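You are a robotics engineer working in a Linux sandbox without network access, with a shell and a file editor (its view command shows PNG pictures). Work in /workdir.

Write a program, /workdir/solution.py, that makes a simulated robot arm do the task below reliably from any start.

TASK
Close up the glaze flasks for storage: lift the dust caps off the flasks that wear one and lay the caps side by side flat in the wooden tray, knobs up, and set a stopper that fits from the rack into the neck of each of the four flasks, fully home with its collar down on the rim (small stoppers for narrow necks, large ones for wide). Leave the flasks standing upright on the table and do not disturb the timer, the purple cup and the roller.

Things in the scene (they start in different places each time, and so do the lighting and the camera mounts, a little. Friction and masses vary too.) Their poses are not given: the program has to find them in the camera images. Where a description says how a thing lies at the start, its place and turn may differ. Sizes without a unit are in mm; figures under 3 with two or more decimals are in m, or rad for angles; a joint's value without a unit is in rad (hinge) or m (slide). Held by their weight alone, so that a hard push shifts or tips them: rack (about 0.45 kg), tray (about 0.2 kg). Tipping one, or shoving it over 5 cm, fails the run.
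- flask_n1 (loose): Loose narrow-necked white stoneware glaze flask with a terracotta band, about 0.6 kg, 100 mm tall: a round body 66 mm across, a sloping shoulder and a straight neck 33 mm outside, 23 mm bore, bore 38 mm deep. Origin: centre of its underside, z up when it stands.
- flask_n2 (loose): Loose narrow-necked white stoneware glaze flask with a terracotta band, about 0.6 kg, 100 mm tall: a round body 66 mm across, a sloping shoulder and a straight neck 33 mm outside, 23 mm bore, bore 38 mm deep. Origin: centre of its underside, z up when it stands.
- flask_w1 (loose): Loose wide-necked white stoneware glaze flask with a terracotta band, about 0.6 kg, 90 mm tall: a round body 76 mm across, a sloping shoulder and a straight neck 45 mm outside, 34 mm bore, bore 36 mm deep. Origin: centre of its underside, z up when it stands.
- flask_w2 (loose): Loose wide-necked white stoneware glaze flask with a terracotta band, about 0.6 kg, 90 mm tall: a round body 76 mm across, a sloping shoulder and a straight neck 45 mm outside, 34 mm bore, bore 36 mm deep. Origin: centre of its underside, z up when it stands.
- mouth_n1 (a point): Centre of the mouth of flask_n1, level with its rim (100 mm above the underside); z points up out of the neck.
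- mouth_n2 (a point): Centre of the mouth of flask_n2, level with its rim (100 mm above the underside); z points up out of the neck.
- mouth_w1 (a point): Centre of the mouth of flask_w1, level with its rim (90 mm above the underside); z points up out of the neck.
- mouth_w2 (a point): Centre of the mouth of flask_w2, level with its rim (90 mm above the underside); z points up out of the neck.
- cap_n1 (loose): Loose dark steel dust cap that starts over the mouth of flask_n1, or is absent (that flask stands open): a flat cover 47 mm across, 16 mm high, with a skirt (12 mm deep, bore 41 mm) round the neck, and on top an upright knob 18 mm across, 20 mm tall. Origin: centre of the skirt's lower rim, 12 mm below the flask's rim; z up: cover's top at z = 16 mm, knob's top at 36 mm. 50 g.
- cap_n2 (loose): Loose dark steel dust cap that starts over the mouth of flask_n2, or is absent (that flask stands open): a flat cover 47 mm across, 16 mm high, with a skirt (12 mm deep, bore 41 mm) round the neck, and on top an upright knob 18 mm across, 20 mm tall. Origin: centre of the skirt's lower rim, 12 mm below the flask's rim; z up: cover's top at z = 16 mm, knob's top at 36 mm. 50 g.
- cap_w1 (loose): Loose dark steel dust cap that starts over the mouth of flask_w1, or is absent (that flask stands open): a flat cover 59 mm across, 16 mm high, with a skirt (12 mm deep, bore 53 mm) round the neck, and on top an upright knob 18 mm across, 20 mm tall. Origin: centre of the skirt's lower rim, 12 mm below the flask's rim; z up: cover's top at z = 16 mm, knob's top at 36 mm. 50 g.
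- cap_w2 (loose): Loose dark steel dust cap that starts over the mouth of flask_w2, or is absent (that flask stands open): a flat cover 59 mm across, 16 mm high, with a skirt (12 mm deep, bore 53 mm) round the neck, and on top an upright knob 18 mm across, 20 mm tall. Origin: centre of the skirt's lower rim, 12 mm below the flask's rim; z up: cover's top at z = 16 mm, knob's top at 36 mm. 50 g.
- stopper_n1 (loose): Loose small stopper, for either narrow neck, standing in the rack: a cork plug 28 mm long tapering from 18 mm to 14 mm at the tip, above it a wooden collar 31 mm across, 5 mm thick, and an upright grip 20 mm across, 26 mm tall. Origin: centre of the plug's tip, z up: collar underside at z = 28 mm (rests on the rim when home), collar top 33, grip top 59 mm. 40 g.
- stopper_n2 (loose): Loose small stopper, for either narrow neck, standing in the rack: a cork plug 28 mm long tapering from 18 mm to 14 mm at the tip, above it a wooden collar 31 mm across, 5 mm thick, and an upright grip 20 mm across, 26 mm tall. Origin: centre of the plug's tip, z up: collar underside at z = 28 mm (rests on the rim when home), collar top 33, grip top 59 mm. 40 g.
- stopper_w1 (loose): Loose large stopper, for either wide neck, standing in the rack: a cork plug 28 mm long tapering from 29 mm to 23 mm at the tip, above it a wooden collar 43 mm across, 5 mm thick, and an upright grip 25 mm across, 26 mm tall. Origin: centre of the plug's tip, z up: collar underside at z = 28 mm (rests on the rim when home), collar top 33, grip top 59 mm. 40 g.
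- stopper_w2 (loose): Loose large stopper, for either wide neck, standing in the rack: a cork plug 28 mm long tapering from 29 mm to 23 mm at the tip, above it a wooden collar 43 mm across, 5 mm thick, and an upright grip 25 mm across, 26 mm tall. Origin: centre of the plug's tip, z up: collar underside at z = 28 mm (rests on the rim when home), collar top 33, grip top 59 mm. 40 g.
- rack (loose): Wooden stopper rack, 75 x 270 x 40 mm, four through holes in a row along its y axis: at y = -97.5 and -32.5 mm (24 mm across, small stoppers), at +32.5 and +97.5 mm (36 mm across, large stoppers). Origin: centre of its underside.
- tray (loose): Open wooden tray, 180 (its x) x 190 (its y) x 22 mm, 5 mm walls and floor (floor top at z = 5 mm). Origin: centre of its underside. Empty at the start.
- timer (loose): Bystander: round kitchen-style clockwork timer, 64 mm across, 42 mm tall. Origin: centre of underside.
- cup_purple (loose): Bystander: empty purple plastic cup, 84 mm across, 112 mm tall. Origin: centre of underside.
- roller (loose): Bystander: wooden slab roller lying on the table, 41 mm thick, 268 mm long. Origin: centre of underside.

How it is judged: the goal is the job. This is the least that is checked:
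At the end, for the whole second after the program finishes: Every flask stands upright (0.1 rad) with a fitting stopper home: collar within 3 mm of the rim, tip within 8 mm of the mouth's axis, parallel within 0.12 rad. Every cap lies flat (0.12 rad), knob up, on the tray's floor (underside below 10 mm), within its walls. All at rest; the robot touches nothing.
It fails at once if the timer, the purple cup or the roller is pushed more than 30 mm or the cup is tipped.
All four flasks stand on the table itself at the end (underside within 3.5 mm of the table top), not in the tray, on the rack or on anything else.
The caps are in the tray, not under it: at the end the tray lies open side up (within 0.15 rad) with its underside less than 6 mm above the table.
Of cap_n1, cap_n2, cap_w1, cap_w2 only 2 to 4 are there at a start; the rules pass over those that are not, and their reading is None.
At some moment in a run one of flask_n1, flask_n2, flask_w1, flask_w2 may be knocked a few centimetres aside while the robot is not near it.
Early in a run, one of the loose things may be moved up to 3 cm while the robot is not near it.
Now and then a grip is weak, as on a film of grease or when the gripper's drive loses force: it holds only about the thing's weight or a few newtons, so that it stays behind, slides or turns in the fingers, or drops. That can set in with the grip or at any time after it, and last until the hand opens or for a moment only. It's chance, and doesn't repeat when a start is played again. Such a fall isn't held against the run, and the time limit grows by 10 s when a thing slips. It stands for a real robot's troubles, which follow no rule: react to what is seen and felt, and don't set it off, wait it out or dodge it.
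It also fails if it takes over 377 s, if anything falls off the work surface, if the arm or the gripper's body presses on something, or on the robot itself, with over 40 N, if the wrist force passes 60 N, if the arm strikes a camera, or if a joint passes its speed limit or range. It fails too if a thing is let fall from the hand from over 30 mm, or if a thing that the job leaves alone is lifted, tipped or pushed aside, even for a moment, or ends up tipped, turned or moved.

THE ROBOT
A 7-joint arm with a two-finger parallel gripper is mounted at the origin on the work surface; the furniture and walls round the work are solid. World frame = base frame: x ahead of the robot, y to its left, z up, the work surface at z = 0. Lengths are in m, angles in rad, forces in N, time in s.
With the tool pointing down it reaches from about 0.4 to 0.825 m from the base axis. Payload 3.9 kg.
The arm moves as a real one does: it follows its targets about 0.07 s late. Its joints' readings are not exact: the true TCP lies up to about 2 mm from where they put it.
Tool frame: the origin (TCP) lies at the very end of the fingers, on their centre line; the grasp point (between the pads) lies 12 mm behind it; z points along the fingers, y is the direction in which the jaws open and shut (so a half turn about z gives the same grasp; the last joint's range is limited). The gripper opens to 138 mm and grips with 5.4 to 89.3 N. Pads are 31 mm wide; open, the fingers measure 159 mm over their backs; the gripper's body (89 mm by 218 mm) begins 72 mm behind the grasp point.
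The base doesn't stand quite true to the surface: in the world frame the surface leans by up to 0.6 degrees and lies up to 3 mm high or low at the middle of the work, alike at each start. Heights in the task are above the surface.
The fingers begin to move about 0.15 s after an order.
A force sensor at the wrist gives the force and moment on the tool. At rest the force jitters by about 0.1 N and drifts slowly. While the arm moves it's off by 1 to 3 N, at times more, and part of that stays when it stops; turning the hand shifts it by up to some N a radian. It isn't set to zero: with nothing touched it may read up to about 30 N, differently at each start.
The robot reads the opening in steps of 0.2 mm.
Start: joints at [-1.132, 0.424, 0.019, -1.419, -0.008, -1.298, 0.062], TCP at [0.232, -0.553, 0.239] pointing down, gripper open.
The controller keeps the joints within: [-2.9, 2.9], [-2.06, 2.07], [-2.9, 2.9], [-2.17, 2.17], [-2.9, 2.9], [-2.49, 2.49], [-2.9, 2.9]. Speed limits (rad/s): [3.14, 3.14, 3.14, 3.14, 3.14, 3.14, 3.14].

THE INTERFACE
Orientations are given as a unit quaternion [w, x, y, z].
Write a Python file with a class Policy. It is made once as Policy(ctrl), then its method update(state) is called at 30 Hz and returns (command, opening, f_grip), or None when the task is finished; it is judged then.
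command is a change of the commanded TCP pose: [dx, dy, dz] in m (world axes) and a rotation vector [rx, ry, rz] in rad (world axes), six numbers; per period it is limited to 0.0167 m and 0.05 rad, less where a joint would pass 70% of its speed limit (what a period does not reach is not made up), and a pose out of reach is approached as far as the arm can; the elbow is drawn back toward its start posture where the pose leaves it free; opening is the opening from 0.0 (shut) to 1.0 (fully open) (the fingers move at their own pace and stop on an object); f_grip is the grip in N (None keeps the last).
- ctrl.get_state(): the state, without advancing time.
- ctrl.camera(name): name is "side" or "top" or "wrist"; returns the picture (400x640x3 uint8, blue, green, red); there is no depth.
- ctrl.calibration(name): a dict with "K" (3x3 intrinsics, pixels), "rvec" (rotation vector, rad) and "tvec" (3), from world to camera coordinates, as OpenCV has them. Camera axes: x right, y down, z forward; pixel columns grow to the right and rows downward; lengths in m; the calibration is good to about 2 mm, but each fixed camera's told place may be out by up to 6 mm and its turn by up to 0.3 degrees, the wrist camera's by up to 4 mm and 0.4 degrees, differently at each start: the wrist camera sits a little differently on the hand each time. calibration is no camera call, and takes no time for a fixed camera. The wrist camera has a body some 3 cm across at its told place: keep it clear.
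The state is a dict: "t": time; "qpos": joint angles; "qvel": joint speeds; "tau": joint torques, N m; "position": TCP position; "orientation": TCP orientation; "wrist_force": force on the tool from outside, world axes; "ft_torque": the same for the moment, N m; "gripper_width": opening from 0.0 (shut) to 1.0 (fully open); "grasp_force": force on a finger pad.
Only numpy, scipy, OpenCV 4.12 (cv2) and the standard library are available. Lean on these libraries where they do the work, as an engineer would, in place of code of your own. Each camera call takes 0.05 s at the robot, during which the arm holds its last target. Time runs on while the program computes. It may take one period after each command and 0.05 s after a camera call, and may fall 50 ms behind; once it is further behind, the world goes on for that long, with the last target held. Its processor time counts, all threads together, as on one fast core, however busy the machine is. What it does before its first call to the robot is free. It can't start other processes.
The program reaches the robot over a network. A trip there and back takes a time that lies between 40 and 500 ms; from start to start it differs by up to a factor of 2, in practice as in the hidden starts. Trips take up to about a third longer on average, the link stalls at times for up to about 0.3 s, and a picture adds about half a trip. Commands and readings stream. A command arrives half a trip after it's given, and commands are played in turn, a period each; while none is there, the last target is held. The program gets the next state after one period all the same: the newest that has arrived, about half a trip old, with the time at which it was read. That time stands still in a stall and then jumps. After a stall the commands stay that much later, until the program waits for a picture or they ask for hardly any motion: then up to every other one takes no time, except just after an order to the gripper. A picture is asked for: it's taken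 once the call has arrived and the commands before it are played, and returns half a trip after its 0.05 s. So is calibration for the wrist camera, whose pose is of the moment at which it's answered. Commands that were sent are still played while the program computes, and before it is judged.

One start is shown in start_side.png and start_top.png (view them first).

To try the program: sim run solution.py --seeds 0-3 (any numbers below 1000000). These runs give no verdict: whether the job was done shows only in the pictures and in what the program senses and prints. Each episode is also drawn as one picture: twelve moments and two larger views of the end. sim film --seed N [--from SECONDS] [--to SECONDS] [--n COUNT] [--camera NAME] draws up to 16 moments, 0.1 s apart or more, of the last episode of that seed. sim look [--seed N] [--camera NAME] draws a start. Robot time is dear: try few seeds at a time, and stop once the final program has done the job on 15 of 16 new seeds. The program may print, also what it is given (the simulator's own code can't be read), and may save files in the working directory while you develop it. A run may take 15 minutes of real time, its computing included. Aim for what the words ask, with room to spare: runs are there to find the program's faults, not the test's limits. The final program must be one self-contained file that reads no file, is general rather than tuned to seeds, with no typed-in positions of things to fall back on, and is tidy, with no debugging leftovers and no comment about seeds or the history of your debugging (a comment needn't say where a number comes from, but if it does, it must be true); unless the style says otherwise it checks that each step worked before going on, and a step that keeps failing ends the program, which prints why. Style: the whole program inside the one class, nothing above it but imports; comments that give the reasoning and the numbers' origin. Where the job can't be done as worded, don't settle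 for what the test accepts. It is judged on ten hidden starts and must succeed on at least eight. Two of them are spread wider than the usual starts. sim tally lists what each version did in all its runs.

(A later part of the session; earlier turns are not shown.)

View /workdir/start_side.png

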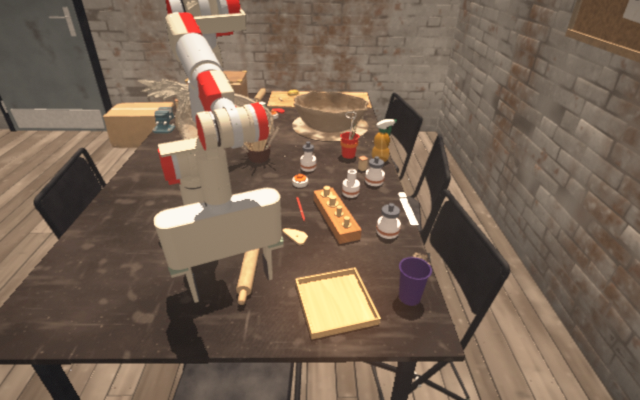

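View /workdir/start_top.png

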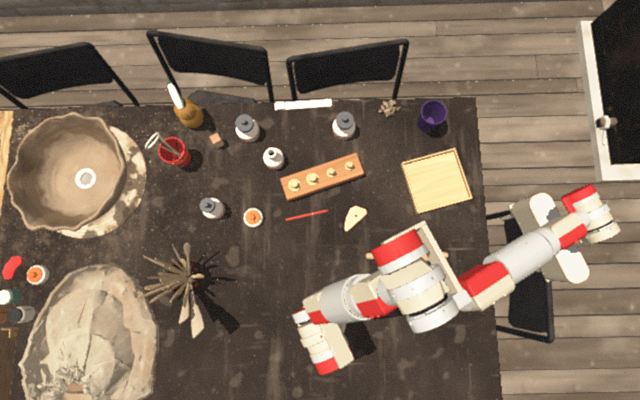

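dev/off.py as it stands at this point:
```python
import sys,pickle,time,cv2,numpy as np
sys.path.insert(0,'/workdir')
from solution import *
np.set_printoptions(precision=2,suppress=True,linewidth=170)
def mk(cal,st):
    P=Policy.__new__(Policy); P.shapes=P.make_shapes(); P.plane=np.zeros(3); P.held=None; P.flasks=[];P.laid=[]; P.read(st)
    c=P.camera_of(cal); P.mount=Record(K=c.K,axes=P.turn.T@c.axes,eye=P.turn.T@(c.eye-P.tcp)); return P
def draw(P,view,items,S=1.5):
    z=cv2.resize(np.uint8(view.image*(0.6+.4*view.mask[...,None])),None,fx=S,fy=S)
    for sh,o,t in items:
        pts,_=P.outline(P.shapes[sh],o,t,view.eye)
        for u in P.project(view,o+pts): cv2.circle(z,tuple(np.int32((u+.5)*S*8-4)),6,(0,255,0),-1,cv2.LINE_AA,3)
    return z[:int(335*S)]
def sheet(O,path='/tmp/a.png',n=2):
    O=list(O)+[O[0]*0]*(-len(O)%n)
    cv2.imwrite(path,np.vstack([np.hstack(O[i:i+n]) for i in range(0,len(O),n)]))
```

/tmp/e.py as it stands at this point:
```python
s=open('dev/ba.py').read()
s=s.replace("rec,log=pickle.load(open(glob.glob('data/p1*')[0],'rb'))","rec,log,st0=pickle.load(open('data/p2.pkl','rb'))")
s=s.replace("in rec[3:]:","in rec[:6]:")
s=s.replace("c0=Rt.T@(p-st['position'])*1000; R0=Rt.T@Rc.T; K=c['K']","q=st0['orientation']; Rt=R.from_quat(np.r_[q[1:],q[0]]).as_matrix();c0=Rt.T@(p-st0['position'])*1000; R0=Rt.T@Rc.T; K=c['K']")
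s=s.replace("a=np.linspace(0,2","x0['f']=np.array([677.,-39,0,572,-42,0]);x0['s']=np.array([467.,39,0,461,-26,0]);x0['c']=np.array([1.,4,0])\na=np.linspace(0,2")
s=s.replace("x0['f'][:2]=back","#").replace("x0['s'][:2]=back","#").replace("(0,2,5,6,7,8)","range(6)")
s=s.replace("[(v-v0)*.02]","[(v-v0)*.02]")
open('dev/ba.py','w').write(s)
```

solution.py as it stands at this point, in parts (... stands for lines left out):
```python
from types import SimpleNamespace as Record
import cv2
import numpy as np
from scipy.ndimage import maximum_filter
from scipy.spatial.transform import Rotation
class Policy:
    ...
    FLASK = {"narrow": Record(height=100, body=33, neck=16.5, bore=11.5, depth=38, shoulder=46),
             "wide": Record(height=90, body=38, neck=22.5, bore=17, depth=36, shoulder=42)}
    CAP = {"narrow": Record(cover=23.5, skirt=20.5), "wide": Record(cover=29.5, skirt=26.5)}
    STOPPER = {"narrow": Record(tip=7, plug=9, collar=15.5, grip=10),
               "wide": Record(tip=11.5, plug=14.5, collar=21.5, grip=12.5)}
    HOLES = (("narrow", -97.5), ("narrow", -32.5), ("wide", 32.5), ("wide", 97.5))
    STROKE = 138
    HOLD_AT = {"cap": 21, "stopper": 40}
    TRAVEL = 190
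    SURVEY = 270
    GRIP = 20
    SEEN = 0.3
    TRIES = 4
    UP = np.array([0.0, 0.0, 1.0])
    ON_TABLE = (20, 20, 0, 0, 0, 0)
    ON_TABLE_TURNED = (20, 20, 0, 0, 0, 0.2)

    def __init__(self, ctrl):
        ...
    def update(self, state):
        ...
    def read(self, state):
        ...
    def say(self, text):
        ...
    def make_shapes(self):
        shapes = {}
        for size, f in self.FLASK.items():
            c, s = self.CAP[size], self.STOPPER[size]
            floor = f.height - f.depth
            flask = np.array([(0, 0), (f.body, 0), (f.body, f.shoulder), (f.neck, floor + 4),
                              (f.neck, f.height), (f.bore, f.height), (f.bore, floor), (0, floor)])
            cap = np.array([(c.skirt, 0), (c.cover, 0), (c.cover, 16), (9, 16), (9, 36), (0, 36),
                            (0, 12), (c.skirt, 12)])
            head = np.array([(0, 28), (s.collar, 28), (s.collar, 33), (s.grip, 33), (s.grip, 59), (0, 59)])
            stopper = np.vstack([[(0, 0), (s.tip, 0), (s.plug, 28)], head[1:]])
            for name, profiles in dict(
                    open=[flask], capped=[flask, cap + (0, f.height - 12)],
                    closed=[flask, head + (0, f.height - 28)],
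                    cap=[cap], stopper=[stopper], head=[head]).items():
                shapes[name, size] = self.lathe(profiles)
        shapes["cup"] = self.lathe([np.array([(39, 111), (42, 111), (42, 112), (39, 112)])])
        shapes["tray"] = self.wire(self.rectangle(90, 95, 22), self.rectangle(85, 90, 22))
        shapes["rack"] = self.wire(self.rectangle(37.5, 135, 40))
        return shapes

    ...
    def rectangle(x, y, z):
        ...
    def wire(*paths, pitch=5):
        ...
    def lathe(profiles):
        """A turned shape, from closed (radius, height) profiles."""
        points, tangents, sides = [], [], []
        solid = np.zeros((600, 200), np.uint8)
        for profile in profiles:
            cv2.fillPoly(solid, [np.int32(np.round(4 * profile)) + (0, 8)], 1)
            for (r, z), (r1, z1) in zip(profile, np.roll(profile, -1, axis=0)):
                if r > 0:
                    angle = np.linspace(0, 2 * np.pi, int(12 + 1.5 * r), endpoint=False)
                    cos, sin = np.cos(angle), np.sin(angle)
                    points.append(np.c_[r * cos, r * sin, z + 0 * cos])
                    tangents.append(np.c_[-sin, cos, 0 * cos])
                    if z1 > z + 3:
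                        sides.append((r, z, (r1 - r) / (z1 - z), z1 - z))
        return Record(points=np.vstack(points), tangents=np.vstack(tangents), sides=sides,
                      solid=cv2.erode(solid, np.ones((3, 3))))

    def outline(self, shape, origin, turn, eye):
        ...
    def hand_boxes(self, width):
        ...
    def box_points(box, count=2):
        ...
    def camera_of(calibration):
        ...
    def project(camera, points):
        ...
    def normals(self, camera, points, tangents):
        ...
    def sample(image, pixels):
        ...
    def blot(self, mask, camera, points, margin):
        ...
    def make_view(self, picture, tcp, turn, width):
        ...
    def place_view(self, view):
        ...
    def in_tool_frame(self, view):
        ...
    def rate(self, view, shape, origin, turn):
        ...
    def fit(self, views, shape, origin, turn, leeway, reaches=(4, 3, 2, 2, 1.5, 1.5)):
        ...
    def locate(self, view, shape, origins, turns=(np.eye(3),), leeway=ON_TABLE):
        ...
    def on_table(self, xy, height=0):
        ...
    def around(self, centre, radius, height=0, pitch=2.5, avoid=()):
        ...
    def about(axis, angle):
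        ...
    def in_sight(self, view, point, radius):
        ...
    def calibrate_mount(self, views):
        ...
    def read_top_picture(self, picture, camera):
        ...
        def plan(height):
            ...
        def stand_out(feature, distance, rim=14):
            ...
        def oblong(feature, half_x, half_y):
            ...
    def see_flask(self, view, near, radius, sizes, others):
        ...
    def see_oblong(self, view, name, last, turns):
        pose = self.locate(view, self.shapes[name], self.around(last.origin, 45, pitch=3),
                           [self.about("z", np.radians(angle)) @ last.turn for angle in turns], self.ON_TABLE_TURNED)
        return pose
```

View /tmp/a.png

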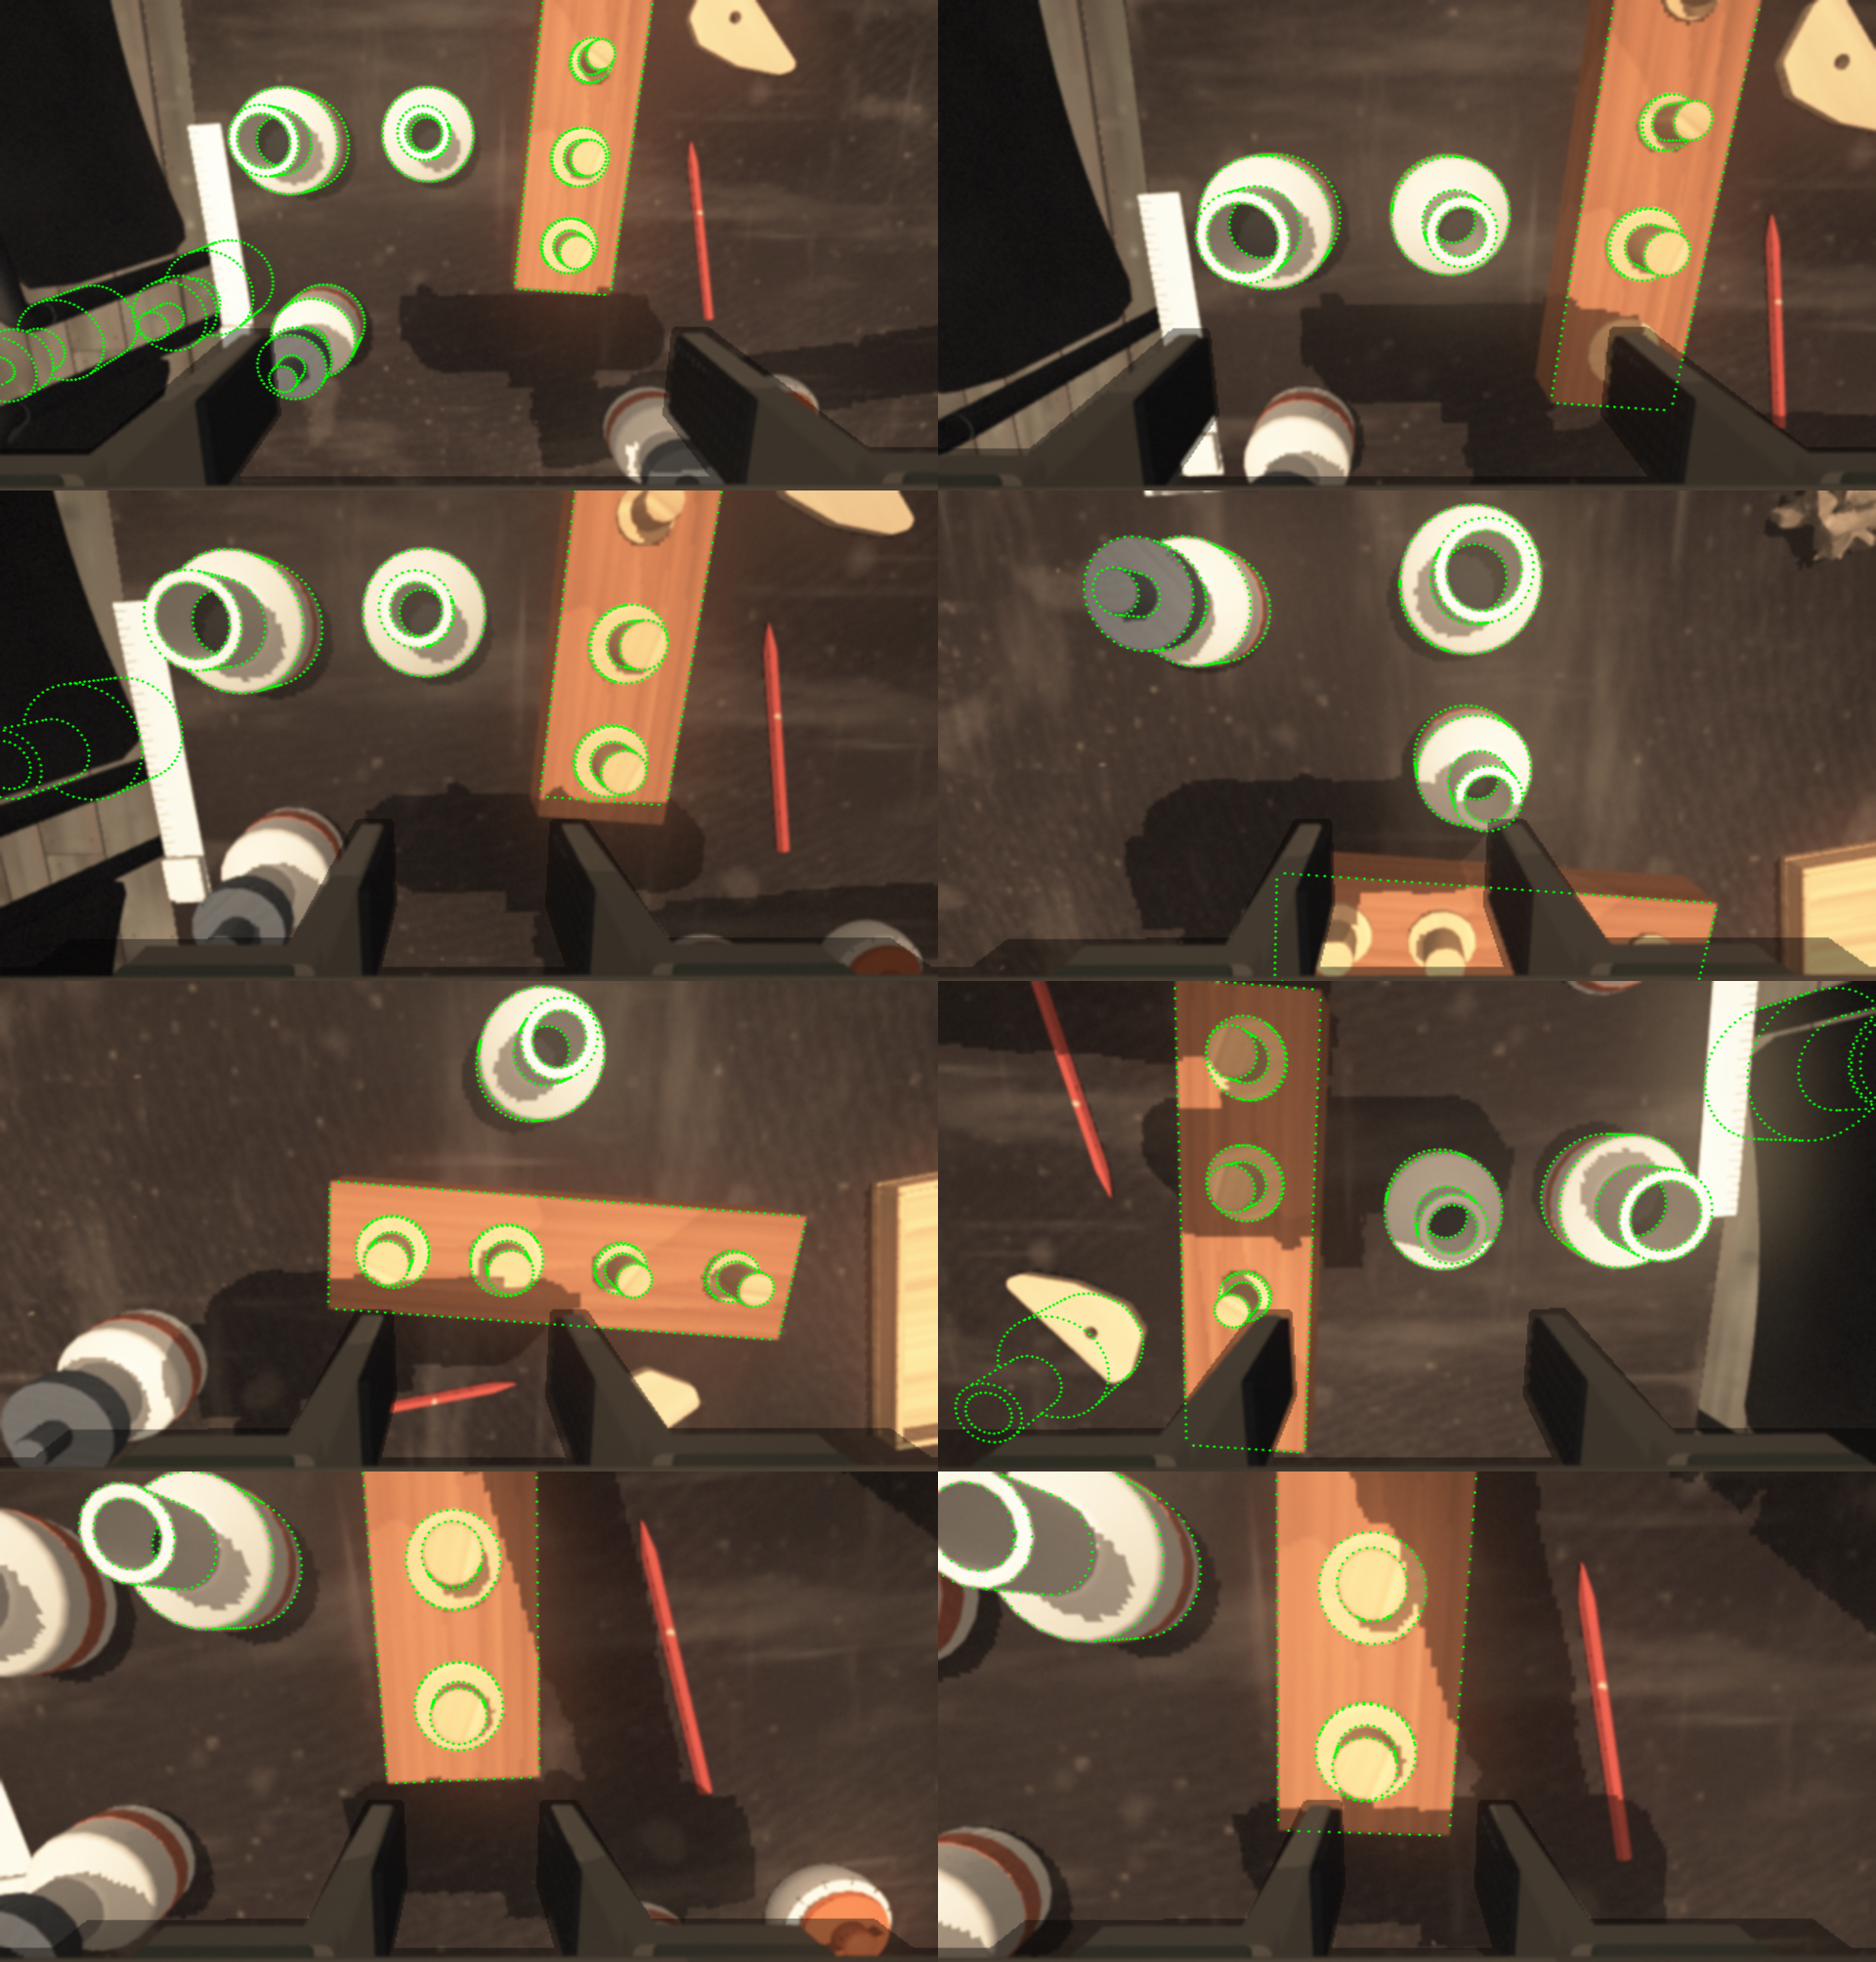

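```bash
cd /workdir; cat > /tmp/t2.py <<'E'
sys=__import__('sys');sys.path.insert(0,'/workdir/dev')
from off import *
rec,log,st0=pickle.load(open('data/p2.pkl','rb'))
P=mk(rec[0][2],st0); V=[]
for r in rec:
    P.read(r[3]); V.append(P.make_view(r[1],P.tcp,P.turn,P.width))
P.calibrate_mount(V[:2])
for v in V:P.place_view(v)
Z=(20,20,20,0,0,0)
def ring(r,z):
    a=np.linspace(0,2*np.pi,50,endpoint=False);return Record(points=np.c_[r*np.cos(a),r*np.sin(a),z+0*a],tangents=np.c_[-np.sin(a),np.cos(a),0*a],solid=None)
for name,o,r0,z,vs in [('bore n',(573.5,-38.5),11.5,100,(0,1,2,3,4,5)),('rim n',(573.5,-38.5),16.5,100,(0,1,2,3,4,5)),('body n',(573.5,-38.5),33,46,(0,1,2,3,4,5)),('bore w',(677,-34.5),17,90,(0,1,2,3,5)),('body w',(677,-34.5),38,42,(0,1,2,3,5)),('collar w',(462.5,-22),21.5,45,(0,1,2,4,5,6)),('grip w',(462.5,-22),12.5,71,(0,1,2,4,5,6)),('collar n',(457,-87.5),15.5,45,(0,1,4,5)),('grip n',(457,-87.5),10,71,(0,1,4,5)),('cover n',(666,115),23.5,104,(0,3))]:
    print(name,end=': ')
    for d in (0,-.3,-.6,-.9,-1.2):
        p=P.fit([V[i] for i in vs],ring(r0+d,z),np.array([*o,-3.]),np.eye(3),Z,(2,2,2,1.5,1.5,1.5,1.5))
        zs=[P.fit([V[i]],ring(r0+d,z),p.origin,np.eye(3),Z,(1.5,)*4).origin[2] for i in vs]
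        print(d,round(p.origin[2],1),round(np.median(zs),1),round(p.score,2),end=' | ')
    print()
for vs in ((0,1),(0,2),(0,4),(1,2),(3,4),(0,1,2,3,4,5)):
  print(vs,[P.fit([V[i] for i in vs],P.shapes[k],np.array(o,float),t,(20,20,20,0,0,.2*(k=='rack'))).origin for k,o,t in ((('open','narrow'),(573,-38,0),np.eye(3)),(('head','wide'),(462,-22,12),np.eye(3)),('rack',(461,-55,0),P.about('z',-.08)))])
z=lambda im,x,y:cv2.resize(im[y:y+100,x:x+130],None,fx=6,fy=6,interpolation=cv2.INTER_CUBIC)
sheet([z(rec[1][1],430,30),z(rec[4][1],340,140),z(rec[8][1],230,30),z(rec[2][1],230,30)])
E
python3 /tmp/t2.py
```

View /tmp/a.png

```text
bore n: 0 -5.7 -5.5 0.86 | -0.3 -2.6 1.1 0.85 | -0.6 -2.4 7.6 0.85 | -0.9 -1.8 14.7 0.8 | -1.2 0.4 21.2 0.67 | 
rim n: 0 -3.7 -14.5 0.52 | -0.3 -3.8 -9.9 0.54 | -0.6 -3.2 -5.3 0.54 | -0.9 -2.2 -0.5 0.55 | -1.2 -2.3 4.2 0.52 | 
body n: 0 -6.3 -7.4 0.9 | -0.3 -4.4 -4.5 0.9 | -0.6 -2.6 -1.2 0.89 | -0.9 -0.3 1.6 0.89 | -1.2 2.3 4.3 0.86 | 
bore w: 0 -3.3 -5.2 0.82 | -0.3 -0.4 -0.5 0.84 | -0.6 0.7 4.4 0.82 | -0.9 1.5 8.9 0.79 | -1.2 0.0 13.5 0.72 | 
body w: 0 -6.4 -8.8 0.74 | -0.3 -4.6 -5.8 0.76 | -0.6 -2.8 -3.4 0.79 | -0.9 -0.7 -0.9 0.81 | -1.2 1.0 1.6 0.81 | 
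collar w: 0 -8.3 -12.9 0.74 | -0.3 -7.5 -8.7 0.76 | -0.6 -6.4 -4.5 0.77 | -0.9 -6.2 0.1 0.75 | -1.2 -4.2 4.5 0.72 | 
grip w: 0 -4.2 -13.3 0.56 | -0.3 -7.0 -10.0 0.6 | -0.6 -7.0 -4.3 0.61 | -0.9 -6.9 -1.5 0.61 | -1.2 -6.0 -1.3 0.59 | 
collar n: 0 -7.8 -11.7 0.56 | -0.3 -6.9 -6.7 0.53 | -0.6 -7.1 -2.9 0.51 | -0.9 -2.4 4.7 0.46 | -1.2 -0.6 10.9 0.41 | 
grip n: 0 -11.5 -31.1 0.53 | -0.3 -9.5 -22.1 0.61 | -0.6 -7.2 -13.1 0.71 | -0.9 -6.2 -4.1 0.77 | -1.2 -5.1 4.6 0.78 | 
cover n: 0 1.1 -7.9 0.71 | -0.3 0.9 -4.5 0.79 | -0.6 -1.9 -0.9 0.86 | -0.9 1.3 2.8 0.9 | -1.2 3.5 6.7 0.91 | 
(0, 1) [array([574.14, -38.45,  -4.83]), array([462.74, -22.33,   6.22]), array([462.1 , -55.61,  -2.24])]
(0, 2) [array([574.96, -38.43,  -8.43]), array([461.28, -22.21,  -2.13]), array([462.14, -55.21,  -2.75])]
(0, 4) [array([574.28, -38.76,  -9.79]), array([460.91, -22.73,   0.01]), array([460.53, -54.85,  -2.7 ])]
(1, 2) [array([574.16, -38.33,  -5.07]), array([461.88, -21.93,   3.08]), array([462.11, -55.45,  -2.32])]
(3, 4) [array([572.83, -38.21,  -3.71]), array([461.51, -22.49,   6.99]), array([460.49, -54.78,  -2.44])]
(0, 1, 2, 3, 4, 5) [array([573.56, -38.52,  -5.03]), array([462.62, -22.52,   8.57]), array([461.27, -55.08,  -3.02])]
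```

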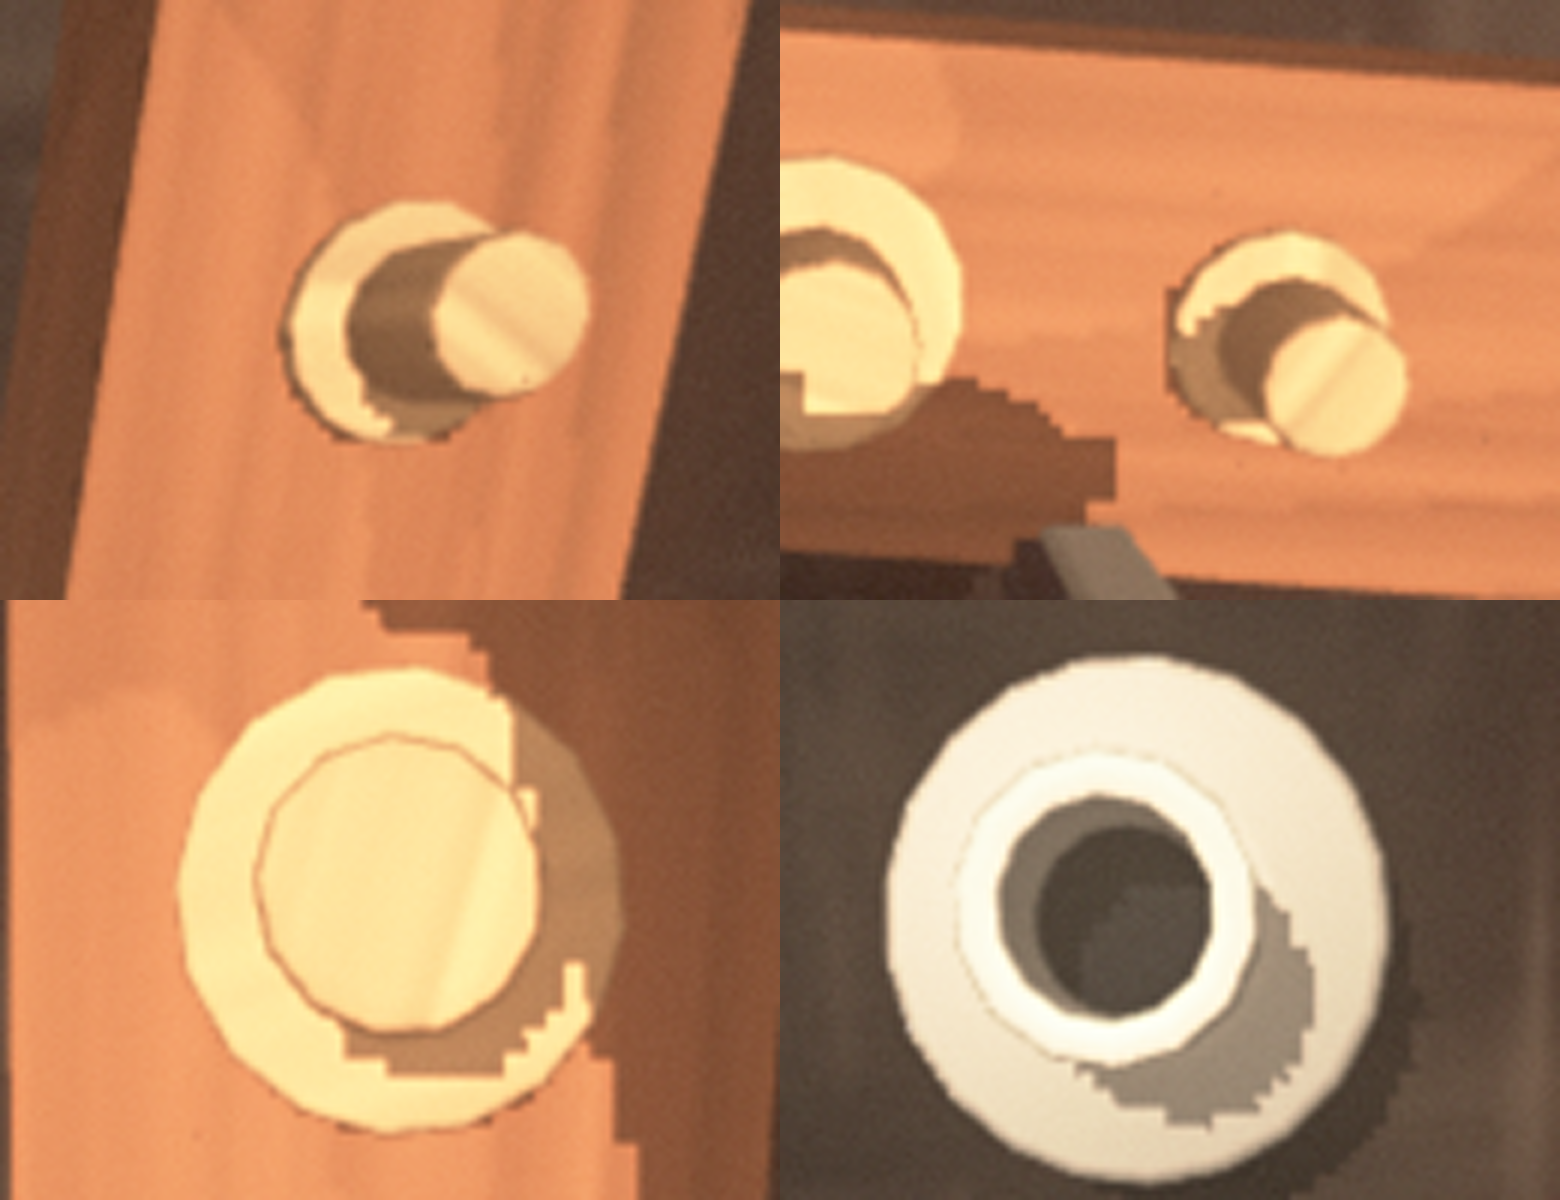

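```bash
cd /workdir; cat > /tmp/fk.py <<'E'
import pickle,numpy as np
from scipy.spatial.transform import Rotation as R
from scipy.optimize import least_squares
rec,log,st0=pickle.load(open('data/p2.pkl','rb'))
S=[l[0] for l in log[::25]]
def fk(x,q,sg):
    T=np.eye(3);p=np.zeros(3)
    for i,ax in enumerate('zyzyzyz'):
        if i in(1,3,5): p=p+T@[x[4+i//2],0,x[i//2]]
        T=T@R.from_euler(ax,q[i]*sg[i]).as_matrix()
    return p+T@[0,0,x[3]],T
for sg in ([1,1,1,-1,1,-1,1],[1,1,1,-1,1,1,1]):
    r=least_squares(lambda x:np.concatenate([fk(x,s['qpos'],sg)[0]-s['position'] for s in S]),[.35,.4,.4,.3,0,0,0]);print(r.x.round(4),np.abs(r.fun).max())
E
python3 /tmp/fk.py
cat > /tmp/e.py <<'E'
s=open('solution.py').read()
s=s.replace("(f.bore, f.height), (f.bore, floor), (0, floor)])","(bore, f.height), (bore, floor), (0, floor)])")
s=s.replace("floor = f.height - f.depth\n","floor, bore = f.height - f.depth, f.bore + 0.4\n")
s=s.replace("""        for profile in profiles:
            cv2""","""        for profile in profiles:
            profile = np.maximum(profile - (0.5, 0), 0)
            cv2""")
s=s.replace("SEEN = 0.3","SEEN = 0.45\n    SEAT = 8.5")
s=s.replace("""        return pose
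""","""        return pose if pose.score > self.SEEN else None

    def see_held(self, view):
        \"\"\"Updates the held thing's pose in the hand; False if it isn't there.\"\"\"
        held, view = self.held, self.in_tool_frame(view)
        if self.width < 8:
            return False
        shape = self.shapes[held.kind, held.size]
        shifts = self.box_points([(-6, 0, -3), (6, 0, 21)], 9).reshape(9, 9, 3, 3)[0].reshape(-1, 3)
        shifts = np.array([(x, 0, z) for x in range(-10, 11, 2) for z in range(-6, 24, 2)], float)
        pose = self.locate(view, shape, held.origin + shifts, [held.turn], (5, 0.3, 5, 0, 0, 0))
        free = self.fit([view], shape, pose.origin, pose.turn, (5, 0.3, 5, 0, 0.2, 0))
        self.say(f"held {pose.origin.round(1)} {pose.score:.2f} free {free.origin.round(1)} {free.turn[:,2].round(3)} {free.score:.2f} w {self.width:.1f} f {self.state['grasp_force']:.1f}")
        if pose.score < self.SEEN:
            return False
        held.origin, held.turn = pose.origin, pose.turn
        return True

    # ------------------------------------------------------------------ moving

    def turn_of(self, pose):
        return Rotation.from_euler("xyz", (np.pi, pose[4], pose[3])).as_matrix()

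    @staticmethod
    def step_between(start, start_turn, end, end_turn):
        return np.r_[end[:3] - start[:3], Rotation.from_matrix(end_turn @ start_turn.T).as_rotvec()]

    def step_to(self, pose):
        step = self.step_between(self.pose, self.turn_of(self.pose), pose, self.turn_of(pose))
        self.pose = pose
        return step

    def wait(self, seconds):
        for _ in range(round(30 * seconds)):
            yield np.zeros(6)

    def move(self, pose, speed=350):
        start, change = self.pose, pose - self.pose
        length, angle = np.linalg.norm(change[:3]), np.linalg.norm(change[3:])
        seconds = max(1.875 * length / speed, 1.875 * angle / 1.3, np.sqrt(5.8 * length / 700),
                      np.sqrt(5.8 * angle / 4))
        for u in np.linspace(0, 1, int(30 * seconds) + 2)[1:]:
            yield self.step_to(start + change * u ** 3 * (10 - 15 * u + 6 * u * u))

    def settle(self, tolerance, still_for):
        for _ in range(4):
            began, trail = self.time, []
            while True:
                yield np.zeros(6)
                trail.append(np.r_[self.time, self.tcp])
                recent = np.array([entry for entry in trail if entry[0] >= self.time - still_for])
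                still = (len(recent) > 3 and self.time - began >= still_for
                         and np.ptp(recent[:, 1:], axis=0).max() < min(tolerance / 2, 0.8))
                error = self.step_between(self.tcp, self.turn, self.pose, self.turn_of(self.pose))
                if still and np.linalg.norm(error[:3]) < tolerance and np.linalg.norm(error[3:]) < tolerance / 150:
                    return
                if self.time - began > (2 if still else 4):
                    break
            self.say(f"correct {error.round(3)}")
            count = 6 + int(np.linalg.norm(error[:3]) / 2 + np.linalg.norm(error[3:]) / 0.015)
            for _ in range(count):
                yield error / count
        if np.linalg.norm(error[:3]) > 3 * tolerance:
            raise RuntimeError(f"the arm does not reach {self.pose[:3].round()}")

    def at_height(self, pose, z):
        return np.r_[pose[:2], z, pose[3:]]

    def travel(self, pose):
        \"\"\"Up to the travel height, then across; pose is at that height or above.\"\"\"
        if self.pose[2] < self.TRAVEL - 1:
            yield from self.move(self.at_height(self.pose, self.TRAVEL))
        yield from self.move(pose)

    def look(self, pose=None):
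        if pose is not None:
            yield from self.travel(pose)
        yield from self.settle(4, 0.2)
        for _ in range(3):
            before = self.tcp
            picture = self.ctrl.camera("wrist")
            self.read(self.ctrl.get_state())
            if np.linalg.norm(self.tcp - before) < 0.8:
                break
        return self.make_view(picture, self.tcp, self.turn, self.width)

    def press(self, pose, speed):
        \"\"\"Moves down to pose; stops and returns True if the held thing meets something.\"\"\"
        rest, start = self.force[2], self.pose
        path = list(np.linspace(start, pose, int(30 * abs(pose[2] - start[2]) / speed) + 2)[1:])
        for goal in path + [pose] * 45:
            yield self.step_to(goal)
            if self.force[2] - rest > 4:
                self.say(f"contact z {self.tcp[2]:.1f} cmd {self.pose[2]:.1f} goal {pose[2]:.1f} f {self.force[2]-rest:.1f}")
                yield from self.move(self.at_height(self.pose, self.tcp[2]))
                return True
            if goal is pose and self.tcp[2] < pose[2] + 0.5:
                break
        return False

    def set_jaws(self, opening):
        self.opening = opening
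        began, start, trail = self.time, self.width, []
        while self.time - began < 2.5:
            yield np.zeros(6)
            trail.append((self.time, self.width))
            recent = [width for time, width in trail if time >= self.time - 0.15]
            if len(recent) > 2 and np.ptp(recent) < 0.5 and (abs(self.width - start) > 2 or abs(self.width - opening) < 2):
                return

    # ---------------------------------------------------------------- planning

    def obstacles(self, but=None):
        \"\"\"One cloud of surface points for each known thing.\"\"\"
        def cloud(shape, thing, lift=0):
            return thing.origin + (self.shapes[shape].points + lift * self.UP) @ thing.turn.T

        clouds = [cloud((flask.state, flask.size), flask) for flask in self.flasks]
        clouds += [cloud(("cap", cap.size), cap) for cap in self.laid]
        clouds += [cloud(("head", stopper.size), stopper) for stopper in self.stoppers if stopper is not but]
        clouds += [cloud("rack", self.rack), cloud("tray", self.tray)]
        return clouds + [self.cup + self.shapes["cup"].points - drop * self.UP for drop in (0, 40, 80)]

    def clearances(self, pose, width, clouds):
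        boxes = np.vstack([self.hand_boxes(width), [(self.mount.eye - 20, self.mount.eye + 20)]])
        turn = self.turn_of(pose)
        gaps = []
        for points in clouds:
            points = ((points - pose[:3]) @ turn)[:, None]
            outside = np.maximum(boxes[:, 0] - points, points - boxes[:, 1])
            gaps.append((np.linalg.norm(np.maximum(outside, 0), axis=2) + np.minimum(outside.max(axis=2), 0)).min())
        return np.array(gaps)

    def cost(self, pose, width, clouds):
        gaps = self.clearances(pose, width, clouds)
        body = self.box_points([(-45, -109, -84), (45, 109, -84)], 7) @ self.turn_of(pose).T + pose[:3]
        unknown = self.sample(self.clutter, self.project(self.top, body)[None]).mean()
        return np.sum(np.maximum(20 - gaps, 0) ** 2) + 200 * unknown + 15 * abs(pose[3] - self.pose[3])

    def yaws(self, point):
        azimuth = np.arctan2(point[1], point[0])
        return [yaw for yaw in self.pose[3] + np.radians(np.arange(-270, 271, 15)) if abs(yaw - azimuth) < 2.3]

    def vantage(self, point, yaw, back, z):
        xy = point[:2] - back * np.array([np.cos(yaw), np.sin(yaw)])
        radius = np.linalg.norm(xy)
        return np.r_[xy * np.clip(radius, 380, 810 if z <= self.TRAVEL else 740) / radius, z, yaw, 0]

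    def pose_to_put(self, origin, yaw):
        \"\"\"The hand's pose that has the held thing upright at origin.\"\"\"
        axis = self.held.turn[:, 2]
        pose = np.r_[origin, yaw, -np.arctan2(axis[0], -axis[2])]
        pose[:3] -= self.turn_of(pose) @ self.held.origin
        return pose

    # --------------------------------------------------------------------- job

    def run(self):
        yield from self.survey()
        for flask in self.flasks:
            if flask.state == "capped":
                yield from self.uncap(flask)
        for flask in self.flasks:
            yield from self.close(flask)
        self.say("done")

    def survey(self):
        camera = self.camera_of(self.ctrl.calibration("wrist"))
        self.read(self.ctrl.get_state())
        self.mount = Record(K=camera.K, axes=self.turn.T @ camera.axes, eye=self.turn.T @ (camera.eye - self.tcp))
        self.pose = np.r_[self.tcp, np.arctan2(self.turn[1, 0], self.turn[0, 0]), 0]
        self.top, self.first_picture = self.camera_of(self.ctrl.calibration("top")), self.ctrl.camera("top")
        spots = self.read_top_picture(self.first_picture, self.top)

        def over(point, back=60):
            return self.vantage(point, np.clip(-np.pi / 2, np.arctan2(point[1], point[0]) - 2.3, np.pi), back, self.SURVEY)

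        yield from self.travel(over(self.tray.origin))
        yield from self.settle(1, 0.3)
        views = [(yield from self.look())]
        for back in (-20, 120):
            views.append((yield from self.look(over(self.rack.origin, back))))
        self.calibrate_mount(views)
        heights = []
        for name, some in (("tray", views[:1]), ("rack", views[1:])):
            found = [self.see_oblong(view, name, getattr(self, name), range(-9, 10, 3)) for view in some]
            found = [pose for pose in found if pose]
            if not found:
                raise RuntimeError(f"cannot find the {name}")
            best = max(found, key=lambda pose: pose.score)
            pose = self.fit(some, self.shapes[name], best.origin, best.turn, (20, 20, 20, 0, 0, 0.2))
            setattr(self, name, pose)
            heights.append((pose.origin, 0.7))
        self.fit_plane(heights)
        self.see_cup(views[0])

        for spot in spots:
            if len(self.flasks) == 4 or any(np.linalg.norm(spot - flask.origin) < 45 for flask in self.flasks):
                continue
            seeing = [view for view in views if self.in_sight(view, spot + 75 * self.UP, 40)]
            if not seeing:
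                views.append((yield from self.look(over(spot, 50))))
            view = min(seeing or views[-1:], key=lambda view: np.linalg.norm(view.eye - spot))
            sizes = [size for size in self.FLASK if sum(flask.size == size for flask in self.flasks) < 2]
            flask = self.see_flask(view, spot, 45, sizes, self.flasks)
            self.say(f"spot {spot} {flask.size} {flask.state} {flask.origin.round(1)} {flask.score:.2f}")
            if flask.score > 0.55:
                self.flasks.append(flask)
                shape = self.shapes[flask.state, flask.size]
                seeing = [view for view in views if self.rate(view, shape, flask.origin, flask.turn) > self.SEEN]
                heights.append((self.fit(seeing, shape, flask.origin, flask.turn, (20, 20, 20, 0, 0, 0)).origin, 1.5))
        if len(self.flasks) < 4:
            raise RuntimeError(f"found only {len(self.flasks)} flasks")
        self.fit_plane(heights)
        self.say(f"heights {np.array([h[0] for h in heights]).round(1).tolist()} plane {self.plane} mount {self.mount.eye}")
        self.find_stoppers(views[1:3])
        self.map_clutter()

    def fit_plane(self, heights):
        rows = [np.r_[1, point] / error for point, error in heights]
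        rows = np.vstack(rows + [np.array([1, 550, 0, 0]) / 3, (0, 1 / 0.006, 0, 0), (0, 0, 1 / 0.006, 0)])
        self.plane = np.linalg.lstsq(rows[:, :3], rows[:, 3], rcond=None)[0]

    def see_cup(self, view):
        pose = self.locate(view, self.shapes["cup"], self.around(self.cup, 50))
        self.say(f"cup {self.cup.round()} {pose.origin.round()} {pose.score:.2f}")
        if pose.score > 0.6:
            self.cup = pose.origin

    def find_stoppers(self, views):
        options = []
        for turn in (self.rack.turn, self.rack.turn @ self.about("z", np.pi)):
            stoppers = []
            for size, y in self.HOLES:
                origins = self.around(self.rack.origin + y * turn[:, 1], 6, self.SEAT)
                pose = max((self.locate(view, self.shapes["head", size], origins) for view in views),
                           key=lambda pose: pose.score)
                stoppers.append(Record(kind="stopper", size=size, **vars(pose)))
            options.append((sum(stopper.score for stopper in stoppers), turn, stoppers))
        _, self.rack.turn, self.stoppers = max(options, key=lambda option: option[0])
        self.say(f"stoppers {[o[0] for o in options]}")

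    def map_clutter(self):
        log = np.log(np.float32(cv2.medianBlur(self.first_picture, 3)) + 10)
        table = self.project(self.top, self.around(self.rack.origin, 200, pitch=10))
        bare = np.median(self.sample(log, table[None])[0], axis=0)
        self.clutter = np.float32(np.abs(log - bare).max(axis=2) > 0.4)
        for points in self.obstacles():
            self.blot(self.clutter, self.top, points, 3)

    def refresh(self, flask, view):
        \"\"\"Finds a flask again, which may have been knocked aside.\"\"\"
        others = [other for other in self.flasks if other is not flask]
        for radius in (8, 90):
            found = self.see_flask(view, flask.origin, radius, [flask.size], others)
            self.say(f"flask {found.size} {found.state} {found.origin.round(1)} moved {(found.origin-flask.origin).round(1)} {found.score:.2f}")
            if found.score > 0.6:
                vars(flask).update(vars(found))
                return True
        return False

    def visit(self, flask, yaw, back):
        for z in (self.TRAVEL, self.TRAVEL, self.SURVEY, self.TRAVEL):
            aim = flask.origin
            view = yield from self.look(self.vantage(aim, yaw, back if z == self.TRAVEL else 70, z))
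            if self.held:
                self.hide_held(view)
            if self.refresh(flask, view) and z == self.TRAVEL and np.linalg.norm(flask.origin - aim) < 12:
                return view
        raise RuntimeError(f"lost sight of a {flask.size} flask")

    def hide_held(self, view):
        view.full_mask = view.mask.copy()
        held = self.held
        self.blot(view.mask, self.mount, held.origin + self.shapes[held.kind, held.size].points @ held.turn.T, 3)

    def best_grasp(self, thing):
        clouds = self.obstacles(but=thing)
        point = thing.origin + self.HOLD_AT[thing.kind] * self.UP
        return min((np.r_[point, yaw, 0] for yaw in self.yaws(point)), key=lambda pose: self.cost(pose, 44, clouds))

    def pick(self, thing, yaw):
        grasp = np.r_[thing.origin + self.HOLD_AT[thing.kind] * self.UP, yaw, 0]
        yield from self.move(self.at_height(grasp, grasp[2] + 35))
        yield from self.settle(1.5, 0.25)
        if (yield from self.press(grasp, 50)):
            return False
        yield from self.settle(1, 0.15)
        yield from self.set_jaws(0)
        turn = self.turn_of(grasp)
        self.held = Record(kind=thing.kind, size=thing.size, turn=turn.T @ thing.turn,
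                           origin=turn.T @ (thing.origin - grasp[:3]))
        self.let_go_at = None
        yield from self.move(self.at_height(grasp, self.TRAVEL))
        view = yield from self.look()
        return self.see_held(view)

    def put(self, origin, yaw, depth):
        \"\"\"Sets the held thing down at origin; its last `depth` mm lead into a hole.\"\"\"
        pose = self.pose_to_put(origin, yaw)
        yield from self.move(self.at_height(pose, self.pose[2]))
        yield from self.move(self.at_height(pose, pose[2] + depth + 12))
        if not self.see_held((yield from self.look())):
            return False
        pose = self.pose_to_put(origin, yaw)
        yield from self.move(self.at_height(pose, pose[2] + depth + 6))
        yield from self.settle(0.8, 0.3)
        blocked = depth > 0 and ((yield from self.press(self.at_height(pose, pose[2] + depth - 4), 15))
                                 or (yield from self.press(self.at_height(pose, pose[2] + 3), 30)))
        if blocked:
            self.say("blocked")
        else:
            yield from self.press(self.at_height(pose, pose[2] - 3), 8)
        self.say(f"put: z {self.tcp[2]-pose[2]:.1f} xy {(self.tcp-pose[:3])[:2].round(1)}")
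        self.held = None
        yield from self.set_jaws(44)
        return True

    def uncap(self, flask):
        self.opening = 60
        cap = Record(kind="cap", size=flask.size, turn=np.eye(3),
                     origin=flask.origin + (self.FLASK[flask.size].height - 12) * self.UP)
        yaw = self.best_grasp(cap)[3]
        view = yield from self.visit(flask, yaw, 15)
        pose = self.locate(view, self.shapes["cap", cap.size], self.around(flask.origin, 6, self.FLASK[flask.size].height - 12))
        self.say(f"cap {(pose.origin-flask.origin).round(1)} {pose.score:.2f}")
        cap.origin = pose.origin
        self.opening = 44
        if not (yield from self.pick(cap, yaw)):
            raise RuntimeError("cap not picked")
        flask.state = "open"
        clouds = self.obstacles()
        options = [(slot, self.pose_to_put(self.tray.origin + self.tray.turn @ slot, yaw))
                   for slot in ((-41, -44, 5), (-41, 44, 5), (41, -44, 5), (41, 44, 5))
                   if all(np.linalg.norm(self.tray.origin + self.tray.turn @ slot - other.origin) > 50 for other in self.laid)
                   for yaw in self.yaws(self.tray.origin)]
        slot, pose = min(options, key=lambda option: self.cost(option[1], 44, clouds))
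        view = yield from self.look(self.vantage(self.tray.origin, pose[3], 70, self.TRAVEL))
        self.hide_held(view)
        tray = self.see_oblong(view, "tray", self.tray, range(-6, 7, 3))
        self.say(f"tray {tray.origin.round(1)} {tray.score:.2f}")
        self.tray = tray
        self.see_cup(view)
        origin = self.on_table(self.tray.origin + self.tray.turn @ slot, 5)
        if not (yield from self.put(origin, pose[3], 0)):
            raise RuntimeError("cap lost")
        view = yield from self.look(self.at_height(self.pose, self.TRAVEL))
        pose = self.locate(view, self.shapes["cap", cap.size], self.around(origin, 8, 5))
        self.say(f"laid {(pose.origin-origin).round(1)} {pose.score:.2f}")
        cap.origin = pose.origin
        self.laid.append(cap)

    def close(self, flask):
        stopper = min((s for s in self.stoppers if s.size == flask.size), key=lambda s: np.linalg.norm(s.origin - flask.origin))
        self.opening = 44
        yaw = self.best_grasp(stopper)[3]
        view = yield from self.look(self.vantage(stopper.origin, yaw, 10, self.TRAVEL))
        pose = self.locate(view, self.shapes["head", stopper.size], self.around(stopper.origin, 32, self.SEAT))
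        self.say(f"stopper {(pose.origin-stopper.origin).round(1)} {pose.score:.2f}")
        stopper.origin = pose.origin
        if not (yield from self.pick(stopper, yaw)):
            raise RuntimeError("stopper not picked")
        self.stoppers = [s for s in self.stoppers if s is not stopper]
        home = (self.FLASK[flask.size].height - 28) * self.UP
        clouds = self.obstacles()
        yaw = min(self.yaws(flask.origin), key=lambda yaw: self.cost(self.pose_to_put(flask.origin + home, yaw), 44, clouds))
        view = yield from self.visit(flask, yaw, 65)
        view.mask = view.full_mask
        if not self.see_held(view) or not (yield from self.put(flask.origin + home, yaw, 28)):
            raise RuntimeError("stopper lost")
        yield from self.visit(flask, yaw, 15)
""")
open('solution.py','w').write(s)
E
python3 /tmp/e.py
cat > dev/wrap.py <<'E'

import pickle as _pk, time as _tm
_Base=Policy
class Policy(_Base):
    def __init__(s,ctrl):
        s._pics=[];s._log=[];s._txt=[]
        super().__init__(ctrl)
    def make_view(s,picture,tcp,turn,width):
        v=super().make_view(picture,tcp,turn,width)
        if picture.dtype==np.uint8: s._pics.append(dict(t=s.time,im=picture,tcp=tcp,turn=turn,width=width,held=s.held and dict(vars(s.held))))
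        return v
    def say(s,text):
        s._txt.append(f"{s.time:6.1f} [{len(s._pics)-1}] {text}")
        if VERBOSE or 'giving' in text or 'done' in text: print(s._txt[-1])
    def update(s,state):
        try: r=super().update(state)
        except Exception:
            import traceback; traceback.print_exc(); s._txt.append(traceback.format_exc()); r=None
        s._log.append(np.r_[s.time,s.tcp,s.force,s.width,state['grasp_force'],s.opening,getattr(s,'pose',np.zeros(5)),state['qpos']])
        if r is None or len(s._log)%1500==0:
            if not hasattr(s,'_name'): s._name='data/r_%d.pkl'%(_tm.time()*100%1e8); print(s._name)
            keep={k:v for k,v in vars(s).items() if k in('mount','plane','flasks','tray','rack','cup','laid','stoppers','top','first_picture','clutter')}
            _pk.dump((s._pics,np.array(s._log),keep,s._txt),open(s._name,'wb'))
        return r
E
cat > dev/go.sh <<'E'
#!/bin/bash
# usage: go.sh seeds [verbose] [extra wrapper]
cd /workdir; (cat solution.py; echo "VERBOSE=${2:-1}"; cat dev/wrap.py $3) > dev/run.py; sim run dev/run.py --seeds $1
E
chmod +x dev/go.sh; time dev/go.sh 1
```

```text
[ 0.2199  0.6519  0.4006  0.2668 -0.0166  0.069   0.2046] 0.0923143246779552
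[ 0.      0.6202  0.3659  0.0422 -0.0036  0.092   0.2605] 0.0871638863420201
seed 1: ran (31.0 s, 1.83 s of it while the program computed)
  peaks (forces smoothed over 0.04 s; joint_speed as a share of its limit): {'wrist_N': 3.27, 'joint_speed': 0.41}
  printed:
    Traceback (most recent call last):
      File "/workdir/dev/run.py", line 746, in update
        try: r=super().update(state)
               ~~~~~~~~~~~~~~^^^^^^^
      File "/workdir/dev/run.py", line 47, in update
        step = next(self.job)
      File "/workdir/dev/run.py", line 520, in run
        yield from self.uncap(flask)
      File "/workdir/dev/run.py", line 687, in uncap
        if not (yield from self.pick(cap, yaw)):
                ^^^^^^^^^^^^^^^^^^^^^^^^^^^^^^
      File "/workdir/dev/run.py", line 654, in pick
        return self.see_held(view)
               ~~~~~~~~~~~~~^^^^^^
      File "/workdir/dev/run.py", line 367, in see_held
        shifts = self.box_points([(-6, 0, -3), (6, 0, 21)], 9).reshape(9, 9, 3, 3)[0].reshape(-1, 3)
                 ~~~~~~~~~~~~~~~~~~~~~~~~~~~~~~~~~~~~~~~~~~~~~~~~~~~~~^^^^^^^^^^^^
    ValueError: cannot reshape array of size 2187 into shape (9,9,3,3)
       4.6 [-1] correct [ 1.066e+00  3.080e+00 -3.699e+00  0.000e+00 -0.000e+00  1.000e-03]
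      12.7 [2] cup [ 704. -364.    0.] [ 699. -361.   -2.] 0.85
      12.7 [2] spot [564. -32.   0.] narrow open [574.3 -37.7  -1.6] 0.85
      12.7 [2] spot [660. -28.   0.] wide open [676.7 -33.2  -1.6] 0.83
      12.7 [2] spot [ 332. -112.    0.] wide closed [ 371.9 -129.5   -1.9] 0.18
      16.6 [3] spot [652. 116.   0.] narrow capped [667.6 114.8  -1.4] 0.78
      16.6 [3] spot [376. 216.   0.] wide capped [387.2 213.4  -1.4] 0.64
      16.6 [3] heights [[430.4, -366.4, -2.2], [461.5, -55.3, -1.8], [574.5, -37.9, -3.9], [677.5, -33.5, -3.6], [667.2, 115.5, -3.2], [384.3, 215.1, -5.0]] plane [-2.43322460e+00 -7.53220162e-04 -2.12953561e-03] mount [  76.85915452   -4.03376662 -177.07093702]
      16.6 [3] stoppers [np.float64(2.908730383720699), np.float64(1.6940961660338472)]
      23.4 [4] flask narrow capped [666.1 114.7  -3.2] moved [-1.6 -0.1 -1.8] 0.85
      23.4 [4] cap [ 0.3  0.3 88. ] 0.75
    data/r_21540565.pkl
seed 1 drawn, picture: /workdir/pics/film_4_1.png
1 run

real	1m14.578s
user	0m0.027s
sys	0m0.015s
```

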